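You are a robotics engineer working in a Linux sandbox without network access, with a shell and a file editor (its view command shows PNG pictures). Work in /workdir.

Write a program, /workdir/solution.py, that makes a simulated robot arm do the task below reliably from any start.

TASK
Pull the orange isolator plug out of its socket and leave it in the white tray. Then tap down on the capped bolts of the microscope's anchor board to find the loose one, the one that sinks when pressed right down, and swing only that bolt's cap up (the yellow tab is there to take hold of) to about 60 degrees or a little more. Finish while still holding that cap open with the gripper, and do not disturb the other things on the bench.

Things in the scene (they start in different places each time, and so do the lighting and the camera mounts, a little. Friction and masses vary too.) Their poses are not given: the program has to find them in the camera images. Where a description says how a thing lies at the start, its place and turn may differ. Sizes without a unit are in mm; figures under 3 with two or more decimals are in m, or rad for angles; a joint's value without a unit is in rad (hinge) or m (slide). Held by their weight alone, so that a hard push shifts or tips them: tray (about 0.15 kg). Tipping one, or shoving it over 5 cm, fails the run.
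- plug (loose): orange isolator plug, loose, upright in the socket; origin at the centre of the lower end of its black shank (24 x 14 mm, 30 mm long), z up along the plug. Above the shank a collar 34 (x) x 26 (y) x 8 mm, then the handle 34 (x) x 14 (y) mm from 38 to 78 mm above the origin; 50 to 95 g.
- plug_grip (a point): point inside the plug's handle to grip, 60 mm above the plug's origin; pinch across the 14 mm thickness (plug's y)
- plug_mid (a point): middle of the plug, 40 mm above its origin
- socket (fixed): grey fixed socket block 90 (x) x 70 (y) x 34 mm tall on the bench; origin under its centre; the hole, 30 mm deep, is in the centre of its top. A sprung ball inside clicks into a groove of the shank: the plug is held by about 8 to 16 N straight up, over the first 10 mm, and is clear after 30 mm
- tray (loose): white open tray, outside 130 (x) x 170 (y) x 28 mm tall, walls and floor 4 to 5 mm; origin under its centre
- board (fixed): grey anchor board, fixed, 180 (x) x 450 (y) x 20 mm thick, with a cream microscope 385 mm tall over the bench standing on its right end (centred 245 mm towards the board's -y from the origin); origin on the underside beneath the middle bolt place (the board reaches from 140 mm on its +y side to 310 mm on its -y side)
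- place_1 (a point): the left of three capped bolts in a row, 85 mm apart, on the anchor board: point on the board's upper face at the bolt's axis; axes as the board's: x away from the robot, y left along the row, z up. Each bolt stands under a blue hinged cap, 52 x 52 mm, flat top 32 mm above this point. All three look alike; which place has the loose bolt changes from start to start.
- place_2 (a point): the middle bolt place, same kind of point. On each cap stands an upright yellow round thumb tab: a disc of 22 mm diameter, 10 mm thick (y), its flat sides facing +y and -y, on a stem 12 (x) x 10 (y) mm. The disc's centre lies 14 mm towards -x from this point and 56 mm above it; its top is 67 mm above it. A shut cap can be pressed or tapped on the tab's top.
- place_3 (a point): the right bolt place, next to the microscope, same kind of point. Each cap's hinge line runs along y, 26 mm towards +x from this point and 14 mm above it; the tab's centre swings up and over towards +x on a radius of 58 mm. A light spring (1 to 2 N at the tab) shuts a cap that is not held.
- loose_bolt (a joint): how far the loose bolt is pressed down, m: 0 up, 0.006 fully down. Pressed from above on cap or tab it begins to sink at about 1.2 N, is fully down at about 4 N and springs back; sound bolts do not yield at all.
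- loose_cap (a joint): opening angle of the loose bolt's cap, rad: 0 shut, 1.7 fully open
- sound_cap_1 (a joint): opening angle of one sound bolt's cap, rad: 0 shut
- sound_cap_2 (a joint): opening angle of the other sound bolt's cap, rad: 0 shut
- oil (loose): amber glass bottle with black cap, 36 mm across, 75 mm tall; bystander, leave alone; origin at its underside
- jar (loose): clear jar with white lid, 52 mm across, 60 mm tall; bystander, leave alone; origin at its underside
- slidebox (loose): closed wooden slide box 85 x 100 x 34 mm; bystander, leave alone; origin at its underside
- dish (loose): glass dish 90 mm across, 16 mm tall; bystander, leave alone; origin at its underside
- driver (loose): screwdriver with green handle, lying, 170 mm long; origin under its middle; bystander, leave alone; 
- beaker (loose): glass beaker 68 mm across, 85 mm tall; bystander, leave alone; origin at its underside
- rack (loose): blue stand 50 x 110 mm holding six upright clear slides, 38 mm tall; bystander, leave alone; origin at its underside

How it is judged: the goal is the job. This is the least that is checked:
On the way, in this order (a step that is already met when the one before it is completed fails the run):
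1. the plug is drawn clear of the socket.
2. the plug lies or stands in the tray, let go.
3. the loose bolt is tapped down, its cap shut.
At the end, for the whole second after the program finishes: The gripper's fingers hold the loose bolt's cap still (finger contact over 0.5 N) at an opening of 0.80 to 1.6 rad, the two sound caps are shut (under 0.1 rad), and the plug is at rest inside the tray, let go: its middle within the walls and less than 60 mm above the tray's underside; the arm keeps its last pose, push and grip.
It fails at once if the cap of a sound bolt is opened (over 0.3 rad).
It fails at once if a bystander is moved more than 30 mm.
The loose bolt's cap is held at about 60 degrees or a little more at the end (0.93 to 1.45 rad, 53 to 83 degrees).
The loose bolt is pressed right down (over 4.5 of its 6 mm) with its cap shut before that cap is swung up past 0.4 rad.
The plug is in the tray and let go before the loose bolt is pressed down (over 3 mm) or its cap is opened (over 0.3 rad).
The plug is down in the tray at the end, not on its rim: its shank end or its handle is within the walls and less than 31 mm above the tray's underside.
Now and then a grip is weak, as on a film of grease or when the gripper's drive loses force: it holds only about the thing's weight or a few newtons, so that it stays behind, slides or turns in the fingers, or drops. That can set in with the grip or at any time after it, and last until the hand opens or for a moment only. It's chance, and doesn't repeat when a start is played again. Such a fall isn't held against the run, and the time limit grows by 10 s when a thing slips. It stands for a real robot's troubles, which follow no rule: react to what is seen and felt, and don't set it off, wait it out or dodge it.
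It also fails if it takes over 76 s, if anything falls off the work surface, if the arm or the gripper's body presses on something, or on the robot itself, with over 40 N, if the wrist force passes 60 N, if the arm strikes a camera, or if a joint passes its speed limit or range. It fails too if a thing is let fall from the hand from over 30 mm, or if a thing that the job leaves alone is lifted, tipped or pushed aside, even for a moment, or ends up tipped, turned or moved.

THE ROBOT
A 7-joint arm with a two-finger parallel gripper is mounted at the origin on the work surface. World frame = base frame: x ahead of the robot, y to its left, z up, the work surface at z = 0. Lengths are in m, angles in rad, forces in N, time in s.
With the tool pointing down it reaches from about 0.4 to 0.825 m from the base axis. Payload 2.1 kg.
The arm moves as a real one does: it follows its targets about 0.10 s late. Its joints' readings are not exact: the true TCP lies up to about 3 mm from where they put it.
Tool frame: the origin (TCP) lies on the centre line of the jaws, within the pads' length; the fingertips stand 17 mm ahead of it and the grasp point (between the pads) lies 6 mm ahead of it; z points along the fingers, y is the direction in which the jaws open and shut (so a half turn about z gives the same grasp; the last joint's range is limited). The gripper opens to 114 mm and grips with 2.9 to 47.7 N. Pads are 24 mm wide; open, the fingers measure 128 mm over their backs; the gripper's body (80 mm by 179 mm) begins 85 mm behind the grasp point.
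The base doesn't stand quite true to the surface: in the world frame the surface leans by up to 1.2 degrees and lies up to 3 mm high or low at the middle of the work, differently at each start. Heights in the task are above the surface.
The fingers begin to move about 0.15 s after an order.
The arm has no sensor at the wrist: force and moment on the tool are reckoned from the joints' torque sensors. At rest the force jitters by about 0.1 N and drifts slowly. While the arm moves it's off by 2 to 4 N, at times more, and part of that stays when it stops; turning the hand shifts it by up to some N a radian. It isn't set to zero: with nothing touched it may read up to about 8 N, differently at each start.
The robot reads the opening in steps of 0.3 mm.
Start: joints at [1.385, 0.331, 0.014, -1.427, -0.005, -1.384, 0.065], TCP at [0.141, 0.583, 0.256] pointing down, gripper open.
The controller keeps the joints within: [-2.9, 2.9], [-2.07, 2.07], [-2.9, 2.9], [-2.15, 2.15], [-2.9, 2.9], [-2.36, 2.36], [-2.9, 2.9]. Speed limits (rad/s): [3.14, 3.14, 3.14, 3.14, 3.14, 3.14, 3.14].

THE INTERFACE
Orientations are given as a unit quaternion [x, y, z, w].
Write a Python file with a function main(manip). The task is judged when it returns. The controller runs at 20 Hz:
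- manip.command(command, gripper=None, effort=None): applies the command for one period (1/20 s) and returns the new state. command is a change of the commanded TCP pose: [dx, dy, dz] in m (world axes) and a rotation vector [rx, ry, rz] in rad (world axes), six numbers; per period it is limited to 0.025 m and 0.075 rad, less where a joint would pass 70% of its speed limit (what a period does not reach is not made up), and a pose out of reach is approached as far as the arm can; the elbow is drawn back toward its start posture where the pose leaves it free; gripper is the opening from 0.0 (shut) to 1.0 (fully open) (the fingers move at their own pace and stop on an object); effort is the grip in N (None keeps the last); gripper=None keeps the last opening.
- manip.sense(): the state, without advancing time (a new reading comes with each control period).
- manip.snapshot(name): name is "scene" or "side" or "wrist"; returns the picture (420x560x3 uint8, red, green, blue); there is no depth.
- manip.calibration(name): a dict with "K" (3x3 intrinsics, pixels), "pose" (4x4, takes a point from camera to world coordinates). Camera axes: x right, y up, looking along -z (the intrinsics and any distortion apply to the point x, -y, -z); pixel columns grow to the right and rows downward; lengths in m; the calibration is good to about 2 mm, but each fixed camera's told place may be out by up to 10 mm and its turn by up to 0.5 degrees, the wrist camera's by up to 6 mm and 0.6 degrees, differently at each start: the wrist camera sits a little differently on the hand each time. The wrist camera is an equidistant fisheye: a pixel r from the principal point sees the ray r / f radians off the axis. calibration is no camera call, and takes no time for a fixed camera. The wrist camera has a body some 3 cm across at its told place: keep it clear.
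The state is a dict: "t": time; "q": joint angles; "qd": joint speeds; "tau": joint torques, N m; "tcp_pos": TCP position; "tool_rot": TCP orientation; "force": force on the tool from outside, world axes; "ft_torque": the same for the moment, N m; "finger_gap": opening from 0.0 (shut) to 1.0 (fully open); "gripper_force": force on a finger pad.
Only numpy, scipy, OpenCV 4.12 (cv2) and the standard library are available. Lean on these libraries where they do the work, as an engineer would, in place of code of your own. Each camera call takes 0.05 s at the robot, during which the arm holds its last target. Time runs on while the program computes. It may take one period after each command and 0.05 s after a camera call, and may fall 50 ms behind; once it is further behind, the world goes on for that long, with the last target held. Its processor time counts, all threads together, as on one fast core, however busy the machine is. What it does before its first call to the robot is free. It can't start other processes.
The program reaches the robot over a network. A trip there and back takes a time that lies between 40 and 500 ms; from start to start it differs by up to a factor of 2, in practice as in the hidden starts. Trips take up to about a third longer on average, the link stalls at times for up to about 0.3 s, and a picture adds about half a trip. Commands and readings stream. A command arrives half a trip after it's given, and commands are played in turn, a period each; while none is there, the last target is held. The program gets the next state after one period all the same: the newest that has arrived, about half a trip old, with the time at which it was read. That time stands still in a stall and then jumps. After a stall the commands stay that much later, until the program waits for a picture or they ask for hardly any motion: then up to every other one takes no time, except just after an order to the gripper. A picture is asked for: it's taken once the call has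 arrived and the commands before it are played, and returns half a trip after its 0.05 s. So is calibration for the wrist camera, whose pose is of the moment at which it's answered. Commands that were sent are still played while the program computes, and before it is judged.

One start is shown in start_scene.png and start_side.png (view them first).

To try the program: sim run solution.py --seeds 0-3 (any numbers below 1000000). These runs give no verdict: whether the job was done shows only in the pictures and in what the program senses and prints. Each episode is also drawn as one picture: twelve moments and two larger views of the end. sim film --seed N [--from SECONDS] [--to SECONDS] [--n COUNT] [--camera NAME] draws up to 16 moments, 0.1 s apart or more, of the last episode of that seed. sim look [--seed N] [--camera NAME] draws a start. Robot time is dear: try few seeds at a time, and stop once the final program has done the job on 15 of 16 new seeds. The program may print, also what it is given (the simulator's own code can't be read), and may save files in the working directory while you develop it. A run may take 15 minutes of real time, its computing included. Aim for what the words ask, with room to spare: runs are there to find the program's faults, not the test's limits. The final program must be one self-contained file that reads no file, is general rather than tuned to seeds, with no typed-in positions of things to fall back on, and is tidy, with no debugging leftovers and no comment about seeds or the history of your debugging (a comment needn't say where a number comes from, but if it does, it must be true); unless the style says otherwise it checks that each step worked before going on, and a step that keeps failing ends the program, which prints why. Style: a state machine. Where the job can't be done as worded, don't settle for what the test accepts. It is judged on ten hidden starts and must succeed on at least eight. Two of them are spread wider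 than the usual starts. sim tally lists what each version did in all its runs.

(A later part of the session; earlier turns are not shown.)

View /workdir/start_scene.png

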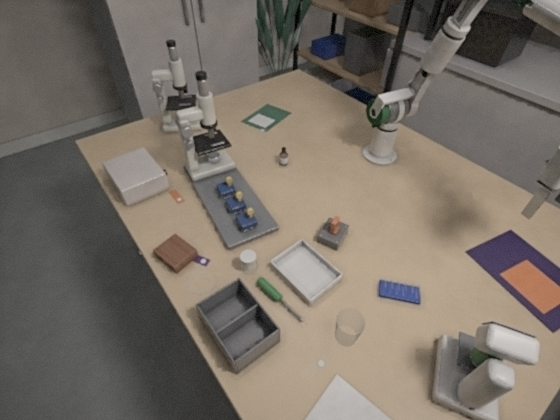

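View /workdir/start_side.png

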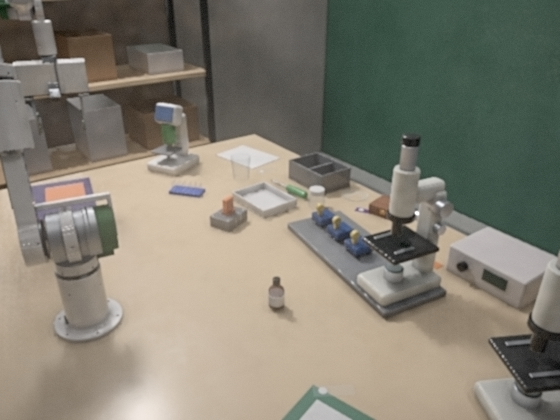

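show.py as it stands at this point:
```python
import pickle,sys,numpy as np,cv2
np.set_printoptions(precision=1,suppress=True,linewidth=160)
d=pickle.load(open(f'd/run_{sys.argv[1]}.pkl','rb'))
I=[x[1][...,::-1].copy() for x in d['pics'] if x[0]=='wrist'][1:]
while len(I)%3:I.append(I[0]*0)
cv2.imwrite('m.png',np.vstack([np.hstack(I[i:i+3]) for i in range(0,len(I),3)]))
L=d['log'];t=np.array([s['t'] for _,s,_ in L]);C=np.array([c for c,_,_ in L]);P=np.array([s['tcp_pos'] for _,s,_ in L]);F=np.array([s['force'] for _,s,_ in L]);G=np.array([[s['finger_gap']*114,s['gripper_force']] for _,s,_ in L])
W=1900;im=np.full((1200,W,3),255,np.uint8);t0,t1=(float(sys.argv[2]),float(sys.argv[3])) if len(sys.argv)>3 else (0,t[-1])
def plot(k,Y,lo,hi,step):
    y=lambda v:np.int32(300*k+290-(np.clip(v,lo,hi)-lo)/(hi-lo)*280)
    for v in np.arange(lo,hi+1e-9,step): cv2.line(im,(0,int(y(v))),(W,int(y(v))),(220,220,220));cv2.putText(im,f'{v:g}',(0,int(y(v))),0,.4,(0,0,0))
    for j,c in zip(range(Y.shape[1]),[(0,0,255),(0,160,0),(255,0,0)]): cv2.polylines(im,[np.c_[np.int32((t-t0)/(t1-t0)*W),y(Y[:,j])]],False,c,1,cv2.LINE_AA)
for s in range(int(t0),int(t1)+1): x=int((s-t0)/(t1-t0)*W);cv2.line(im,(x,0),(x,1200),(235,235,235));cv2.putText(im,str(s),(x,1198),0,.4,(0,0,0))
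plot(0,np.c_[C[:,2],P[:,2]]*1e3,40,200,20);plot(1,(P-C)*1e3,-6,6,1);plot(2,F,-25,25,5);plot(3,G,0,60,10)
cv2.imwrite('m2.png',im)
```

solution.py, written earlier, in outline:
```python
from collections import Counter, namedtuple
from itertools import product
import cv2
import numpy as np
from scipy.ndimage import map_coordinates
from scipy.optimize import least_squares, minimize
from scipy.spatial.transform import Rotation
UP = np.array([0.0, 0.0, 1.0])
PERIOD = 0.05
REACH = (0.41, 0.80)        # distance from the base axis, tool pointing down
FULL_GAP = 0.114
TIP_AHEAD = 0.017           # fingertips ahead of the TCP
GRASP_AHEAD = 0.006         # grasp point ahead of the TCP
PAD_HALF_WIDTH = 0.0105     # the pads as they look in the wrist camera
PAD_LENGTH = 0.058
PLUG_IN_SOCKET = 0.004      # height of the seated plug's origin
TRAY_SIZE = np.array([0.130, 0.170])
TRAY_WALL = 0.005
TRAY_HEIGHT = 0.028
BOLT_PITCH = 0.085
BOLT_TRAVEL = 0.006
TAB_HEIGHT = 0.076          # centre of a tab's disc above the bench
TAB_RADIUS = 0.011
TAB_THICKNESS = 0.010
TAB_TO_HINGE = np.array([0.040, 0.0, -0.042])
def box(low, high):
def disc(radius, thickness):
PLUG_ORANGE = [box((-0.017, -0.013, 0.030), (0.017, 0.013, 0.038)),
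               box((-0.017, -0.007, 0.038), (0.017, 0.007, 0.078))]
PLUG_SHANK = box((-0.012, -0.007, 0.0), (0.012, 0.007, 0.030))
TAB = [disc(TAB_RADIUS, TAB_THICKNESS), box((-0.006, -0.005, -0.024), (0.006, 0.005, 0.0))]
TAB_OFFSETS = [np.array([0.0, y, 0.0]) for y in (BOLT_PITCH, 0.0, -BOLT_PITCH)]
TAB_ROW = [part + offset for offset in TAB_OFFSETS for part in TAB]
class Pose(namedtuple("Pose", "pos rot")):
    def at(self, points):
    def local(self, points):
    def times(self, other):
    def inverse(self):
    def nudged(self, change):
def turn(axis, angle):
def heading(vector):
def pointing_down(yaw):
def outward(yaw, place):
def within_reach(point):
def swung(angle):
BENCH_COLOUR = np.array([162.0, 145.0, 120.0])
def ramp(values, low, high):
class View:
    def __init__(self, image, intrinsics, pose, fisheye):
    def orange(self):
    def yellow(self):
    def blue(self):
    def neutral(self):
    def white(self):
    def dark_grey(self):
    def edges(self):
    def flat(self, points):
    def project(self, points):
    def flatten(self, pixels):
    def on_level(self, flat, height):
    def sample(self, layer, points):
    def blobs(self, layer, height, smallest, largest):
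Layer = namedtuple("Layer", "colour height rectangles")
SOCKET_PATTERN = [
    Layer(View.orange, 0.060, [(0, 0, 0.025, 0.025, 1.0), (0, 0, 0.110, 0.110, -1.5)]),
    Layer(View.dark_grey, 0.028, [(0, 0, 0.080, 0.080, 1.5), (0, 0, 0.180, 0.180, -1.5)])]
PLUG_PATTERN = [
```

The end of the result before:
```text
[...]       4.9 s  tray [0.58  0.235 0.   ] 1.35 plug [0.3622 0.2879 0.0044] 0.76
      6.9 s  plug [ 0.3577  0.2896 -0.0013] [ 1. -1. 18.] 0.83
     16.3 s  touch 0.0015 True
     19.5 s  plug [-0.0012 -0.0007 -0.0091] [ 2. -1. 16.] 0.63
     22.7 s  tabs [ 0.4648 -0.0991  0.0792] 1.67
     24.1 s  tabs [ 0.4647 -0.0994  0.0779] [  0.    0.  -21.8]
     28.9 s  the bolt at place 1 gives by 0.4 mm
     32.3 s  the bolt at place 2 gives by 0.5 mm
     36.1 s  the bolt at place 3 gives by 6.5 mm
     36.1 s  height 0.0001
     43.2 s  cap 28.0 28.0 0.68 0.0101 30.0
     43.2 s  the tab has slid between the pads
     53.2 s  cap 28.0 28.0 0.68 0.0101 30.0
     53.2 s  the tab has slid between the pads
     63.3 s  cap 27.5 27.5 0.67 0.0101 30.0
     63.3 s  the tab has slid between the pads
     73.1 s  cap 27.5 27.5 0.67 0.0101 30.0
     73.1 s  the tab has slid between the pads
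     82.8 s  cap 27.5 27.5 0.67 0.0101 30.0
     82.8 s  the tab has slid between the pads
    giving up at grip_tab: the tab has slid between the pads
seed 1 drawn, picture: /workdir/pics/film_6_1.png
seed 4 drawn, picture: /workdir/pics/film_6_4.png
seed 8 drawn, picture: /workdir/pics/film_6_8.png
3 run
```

```bash
cd /workdir; ls d; cat > cap.py <<'E'
import pickle,sys
from solution import *
P=lambda T:Pose(T[:3,3],Rotation.from_matrix(T[:3,:3]))
Q=lambda q:Pose(q[0],Rotation.from_quat(q[1]))
tool=lambda st:Pose(st['tcp_pos'],Rotation.from_quat(st['tool_rot']))
out=[]
for tag in sys.argv[2:]:
  d=pickle.load(open(f'd/run_{tag}.pkl','rb'));tab=Q(d['loose'])
  n,im,st=[x for x in d['pics'] if x[0]=='wrist'][-1]
  v=View(im,d['cal'][n]['K'],tool(st).times(Q(d['mount'])),True)
  im=cv2.resize(im[...,::-1],None,fx=4,fy=4,interpolation=cv2.INTER_CUBIC)
  print(tag,cap_angle(v,tab))
  for a,c in ((float(sys.argv[1]),(0,0,255)),):
    cap=tab.times(swung(np.radians(a)))
    cv2.polylines(im,[np.int32(v.project(cap.at([[-.012,-.026,-.024],[.04,-.026,-.024],[.04,.026,-.024],[-.012,.026,-.024]]))*4+2)],True,c)
    cv2.polylines(im,[np.int32(v.project(cap.at(TAB[0][::2]))*4+2)],True,c)
  out.append(im[500:1400,900:1700])
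cv2.imwrite('m.png',np.hstack(out))
E
python3 cap.py 64 64394; python3 show.py 64394 30 52; python3 cap.py 64 64394
```

View /workdir/m.png

View /workdir/m2.png

View /workdir/pics/film_6_8.png

```text
look
p0.pkl
p1.pkl
run_11399.pkl
run_64394.pkl
64394 (np.float64(0.4014257279586958), np.float32(0.5492085))
64394 (np.float64(0.4014257279586958), np.float32(0.5492085))
```

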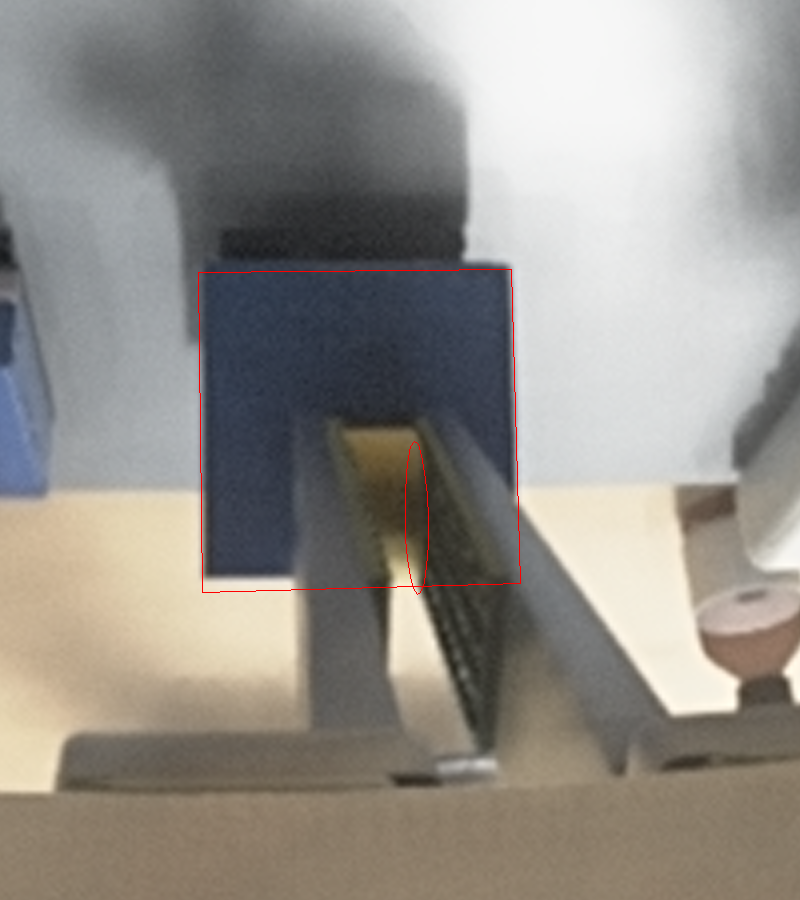

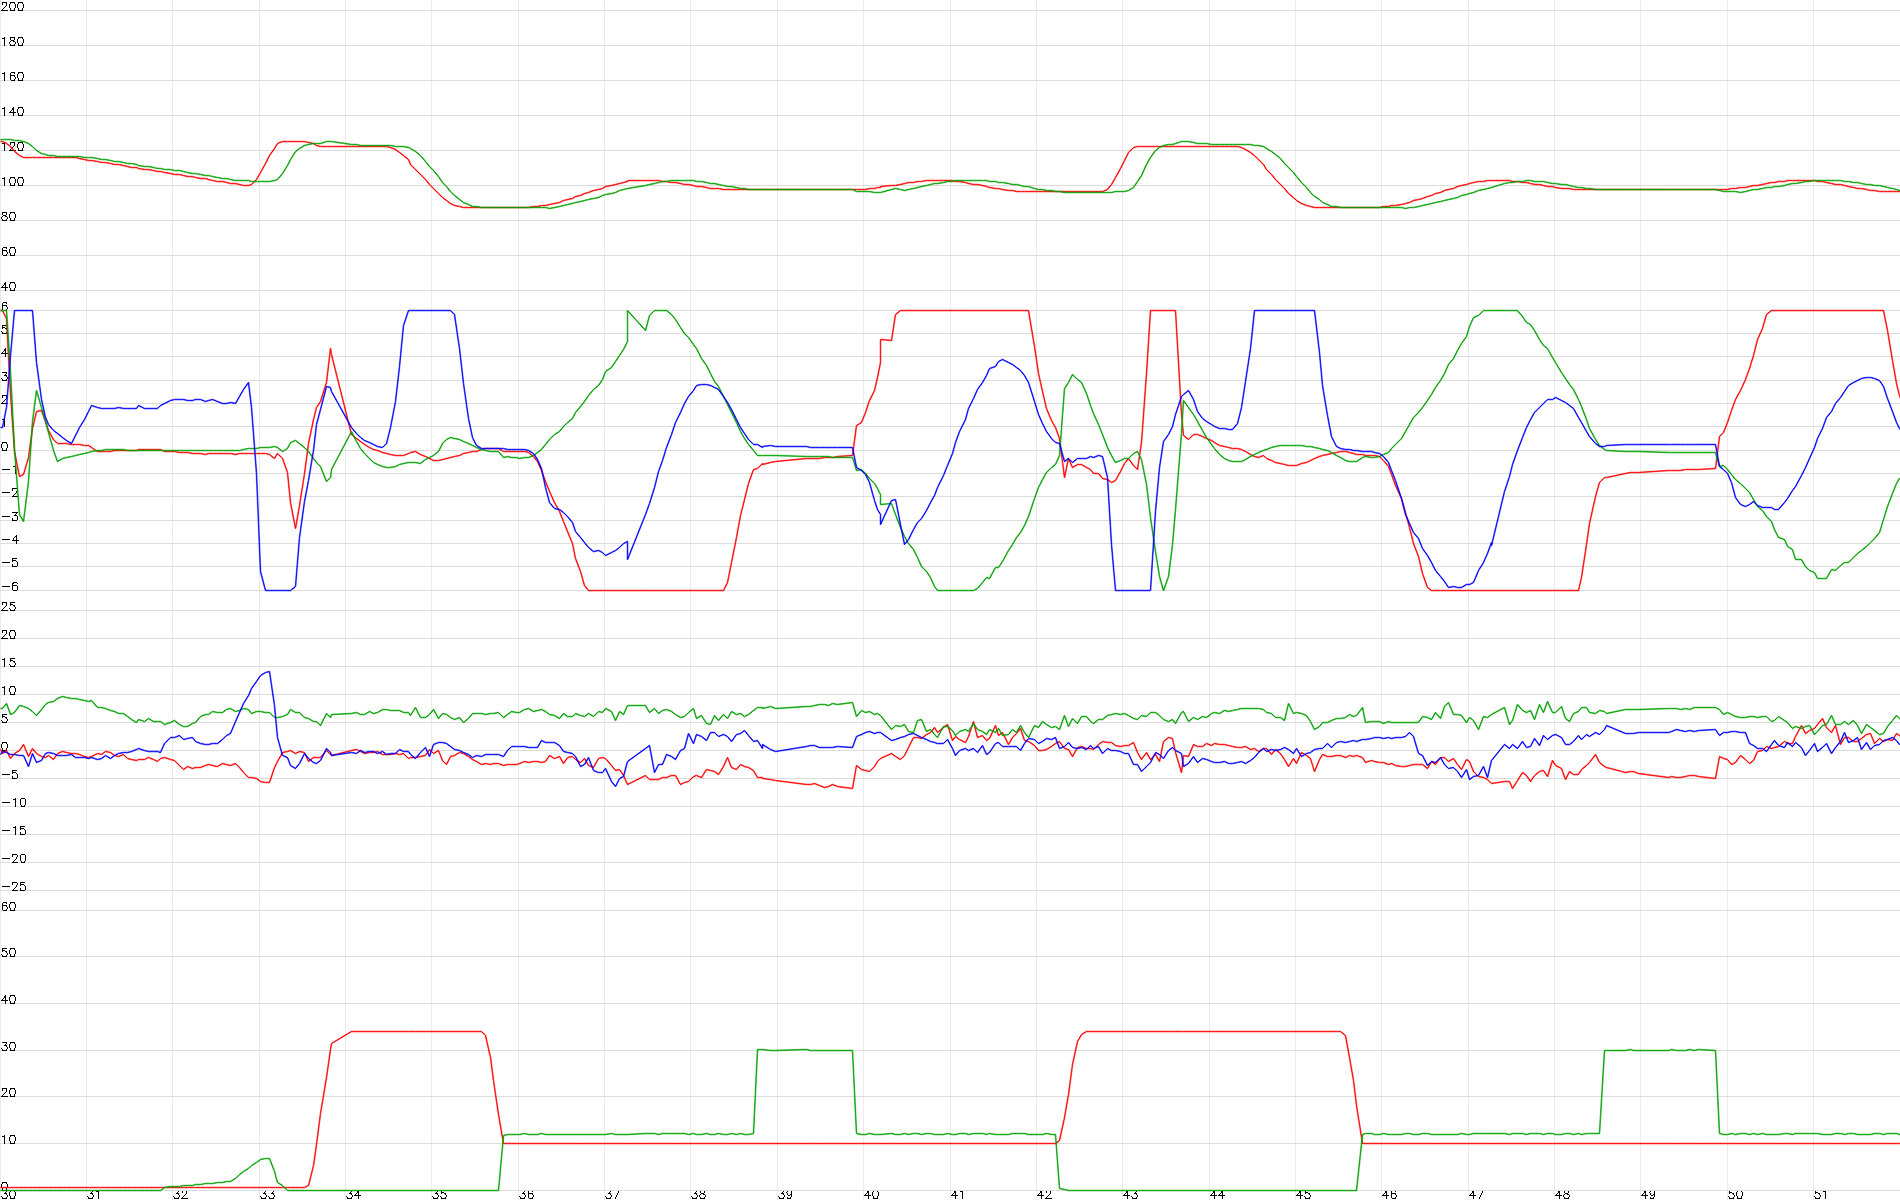

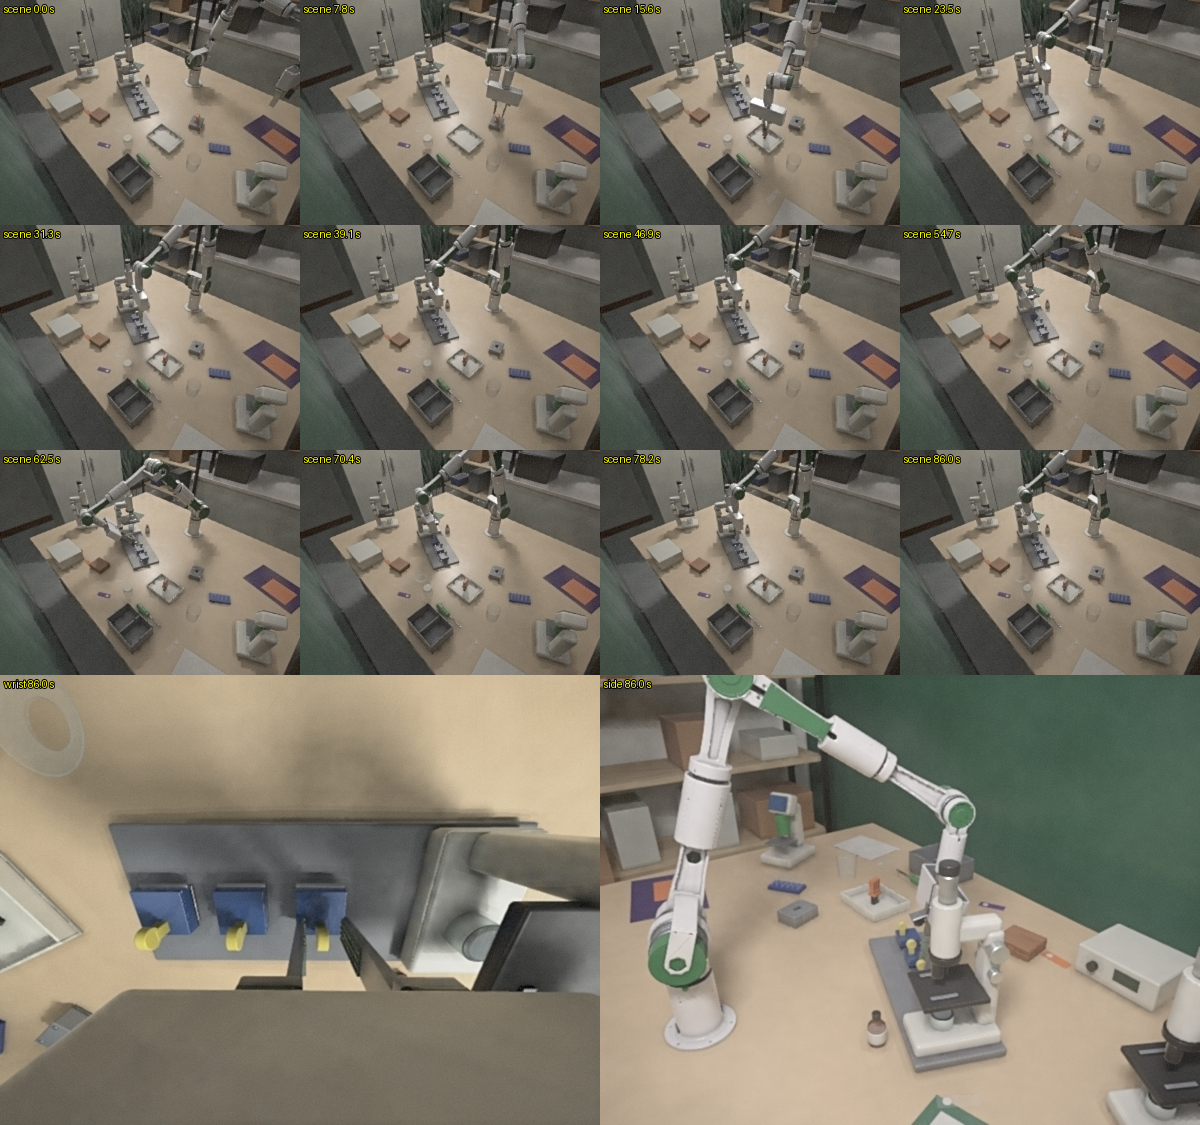

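```bash
cd /workdir; for c in side scene; do f=$(sim film --seed 4 --from 79.0 --to 79.05 --n 1 --camera $c | awk '{print $2}'); cp $f d/f_$c.png; python3 -c "import cv2;print(cv2.imread('$f').shape)"; done;  sim film --seed 8 --from 8 --to 18 --n 16 --camera wrist
```

```text
(450, 1200, 3)
(450, 1200, 3)
picture: /workdir/pics/part_3_8.png
```

View /workdir/d/f_scene.png

View /workdir/pics/part_3_8.png

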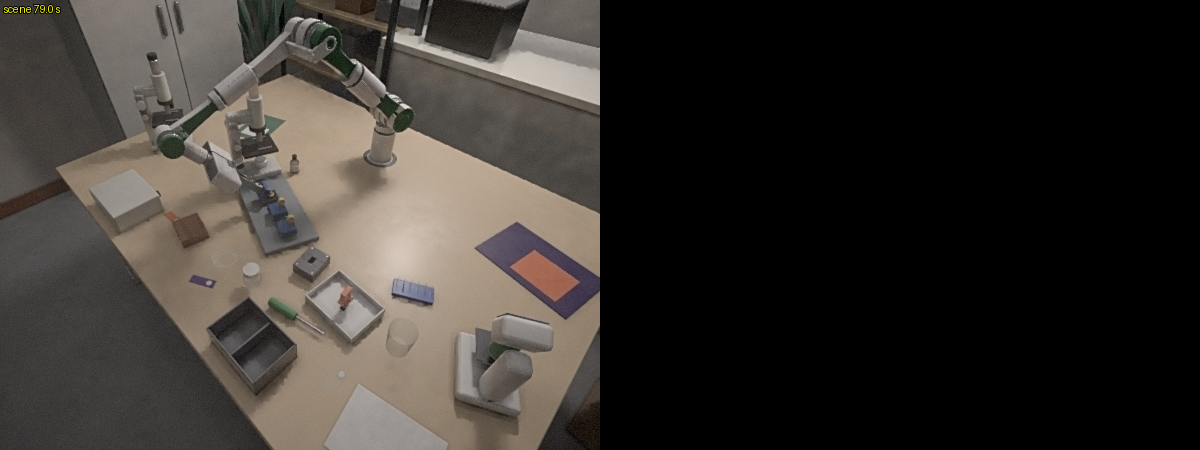

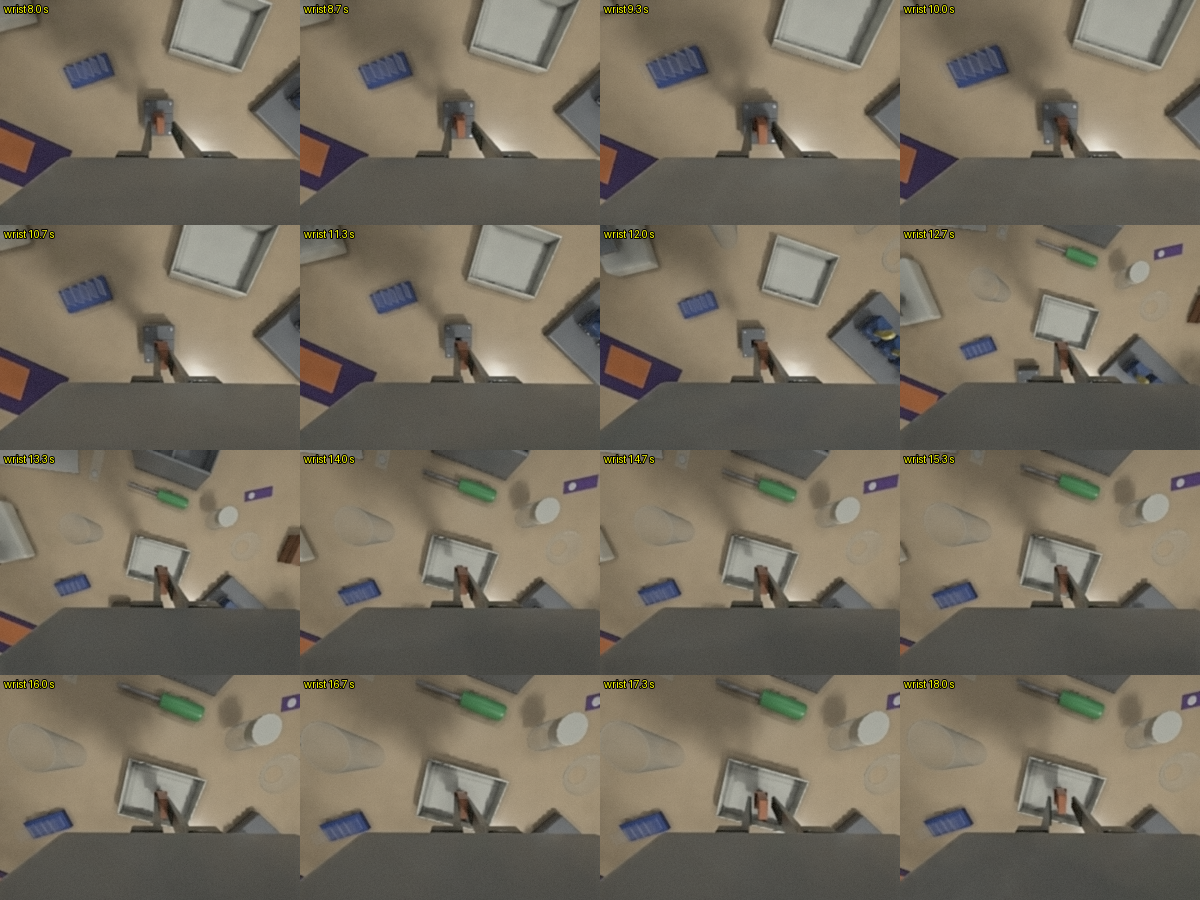

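```bash
cd /workdir; cat > exp_tail.py <<'E'

import pickle as _pk
def main(manip):
    j=Job(manip); arm=j.arm; out=[]
    f=lambda p:(p.pos,p.rot.as_quat())
    j.survey(); j.overview(); j.find_tabs(); j.tap_bolts()
    for lean,deep,eff in ((0,0,12),(30,0,12),(46,0,12),(30,.005,12),(30,0,25),(46,.004,12)):
        def on_arc(angle):
            tab=j.loose_tab(); rot=tab.rot*turn('y',np.radians(lean)*angle/GOAL_ANGLE)*turn('x',np.pi)
            return Pose(tab.at(swung(angle).pos)-rot.apply([0,0,GRASP_AHEAD-deep]),rot)
        j.on_arc=on_arc
        j.grip_tab(); arm.order_fingers(0,eff); w0=(manip.snapshot('wrist'),manip.sense()); j.swing_to(GOAL_ANGLE); arm.settle()
        out.append((lean,deep,eff,w0,(manip.snapshot('wrist'),manip.sense()),manip.snapshot('side'),manip.snapshot('scene')))
        _pk.dump(dict(out=out,cal=arm.calibrations,mount=f(arm.mount),tabs=f(j.tabs),loose=f(j.loose_tab())),open('d/exp.pkl','wb'))
        if len(out)<6: j.release_cap()
E
cat solution.py exp_tail.py > exp.py; sim run exp.py --seeds 0 | tail -15; cat > t5.py <<'E'
import pickle,sys
from solution import *
P=lambda T:Pose(T[:3,3],Rotation.from_matrix(T[:3,:3]))
Q=lambda q:Pose(q[0],Rotation.from_quat(q[1]))
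tool=lambda st:Pose(st['tcp_pos'],Rotation.from_quat(st['tool_rot']))
d=pickle.load(open('d/exp.pkl','rb'));tab=Q(d['loose']);tabs=Q(d['tabs'])
CAP=box((-.012,-.026,-.042),(.04,.026,-.024))
top=[[-.012,-.026,-.024],[.04,-.026,-.024],[.04,.026,-.024],[-.012,.026,-.024]]
A=[];B=[]
for lean,deep,eff,w0,w1,side,scene in d['out']:
    v=View(side,d['cal']['side']['K'],P(d['cal']['side']['pose']),False)
    im=cv2.resize(side[...,::-1],None,fx=8,fy=8,interpolation=cv2.INTER_CUBIC)
    off=np.array([-1.9,3.9])
    def dr(im,v,pts,c,f,off=0): cv2.polylines(im,[np.int32((v.project(pts)+off+.5)*f)],True,c,1,cv2.LINE_AA)
    for o in TAB_OFFSETS[1:]: dr(im,v,tabs.at(np.array(top)+o),(0,255,0),8,off)
    for a,c in((66,(0,0,255)),(56,(0,255,255))): dr(im,v,tab.times(swung(np.radians(a))).at(top),c,8,off)
    A.append(im[195*8:265*8,245*8:320*8])
    v=View(w1[0],d['cal']['wrist']['K'],tool(w1[1]).times(Q(d['mount'])),True)
    im=cv2.resize(w1[0][...,::-1],None,fx=4,fy=4,interpolation=cv2.INTER_CUBIC)
    for o in TAB_OFFSETS[1:]: dr(im,v,tabs.at(np.array(top)+o),(0,255,0),4)
    for a,c in((66,(0,0,255)),(56,(0,255,255))): dr(im,v,tab.times(swung(np.radians(a))).at(top),c,4)
    B.append(im[760:1360,1060:1700])
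g=lambda A:np.vstack([np.hstack(A[:3]),np.hstack((A[3:]+[A[0]*0]*3)[:3])])
cv2.imwrite('m.png',g(A));cv2.imwrite('m2.png',g(B))
E
python3 t5.py
```

View /workdir/m.png

View /workdir/m2.png

```text
seed 0: ran (72.55 s, 0.34 s of it while the program computed)
  peaks (forces smoothed over 0.04 s; joint_speed as a share of its limit): {'wrist_N': 13.14, 'joint_speed': 0.28}
  printed:
      0.7 s  scores 1.06 1.17 1.16
      4.5 s  mount [ 4.2 -3.   1.3] 0.33
      4.5 s  tray [0.545 0.4   0.   ] 1.32 plug [0.5254 0.1665 0.0049] 0.28
      7.8 s  tabs [ 0.4725 -0.0863  0.0801] 1.62
      9.7 s  tabs [ 0.4725 -0.0865  0.0792] [ 0.8 -0.1 12.9]
     14.9 s  the bolt at place 1 gives by 6.7 mm
     14.9 s  height -0.0017
seed 0 drawn, picture: /workdir/pics/film_7_0.png
1 run
```

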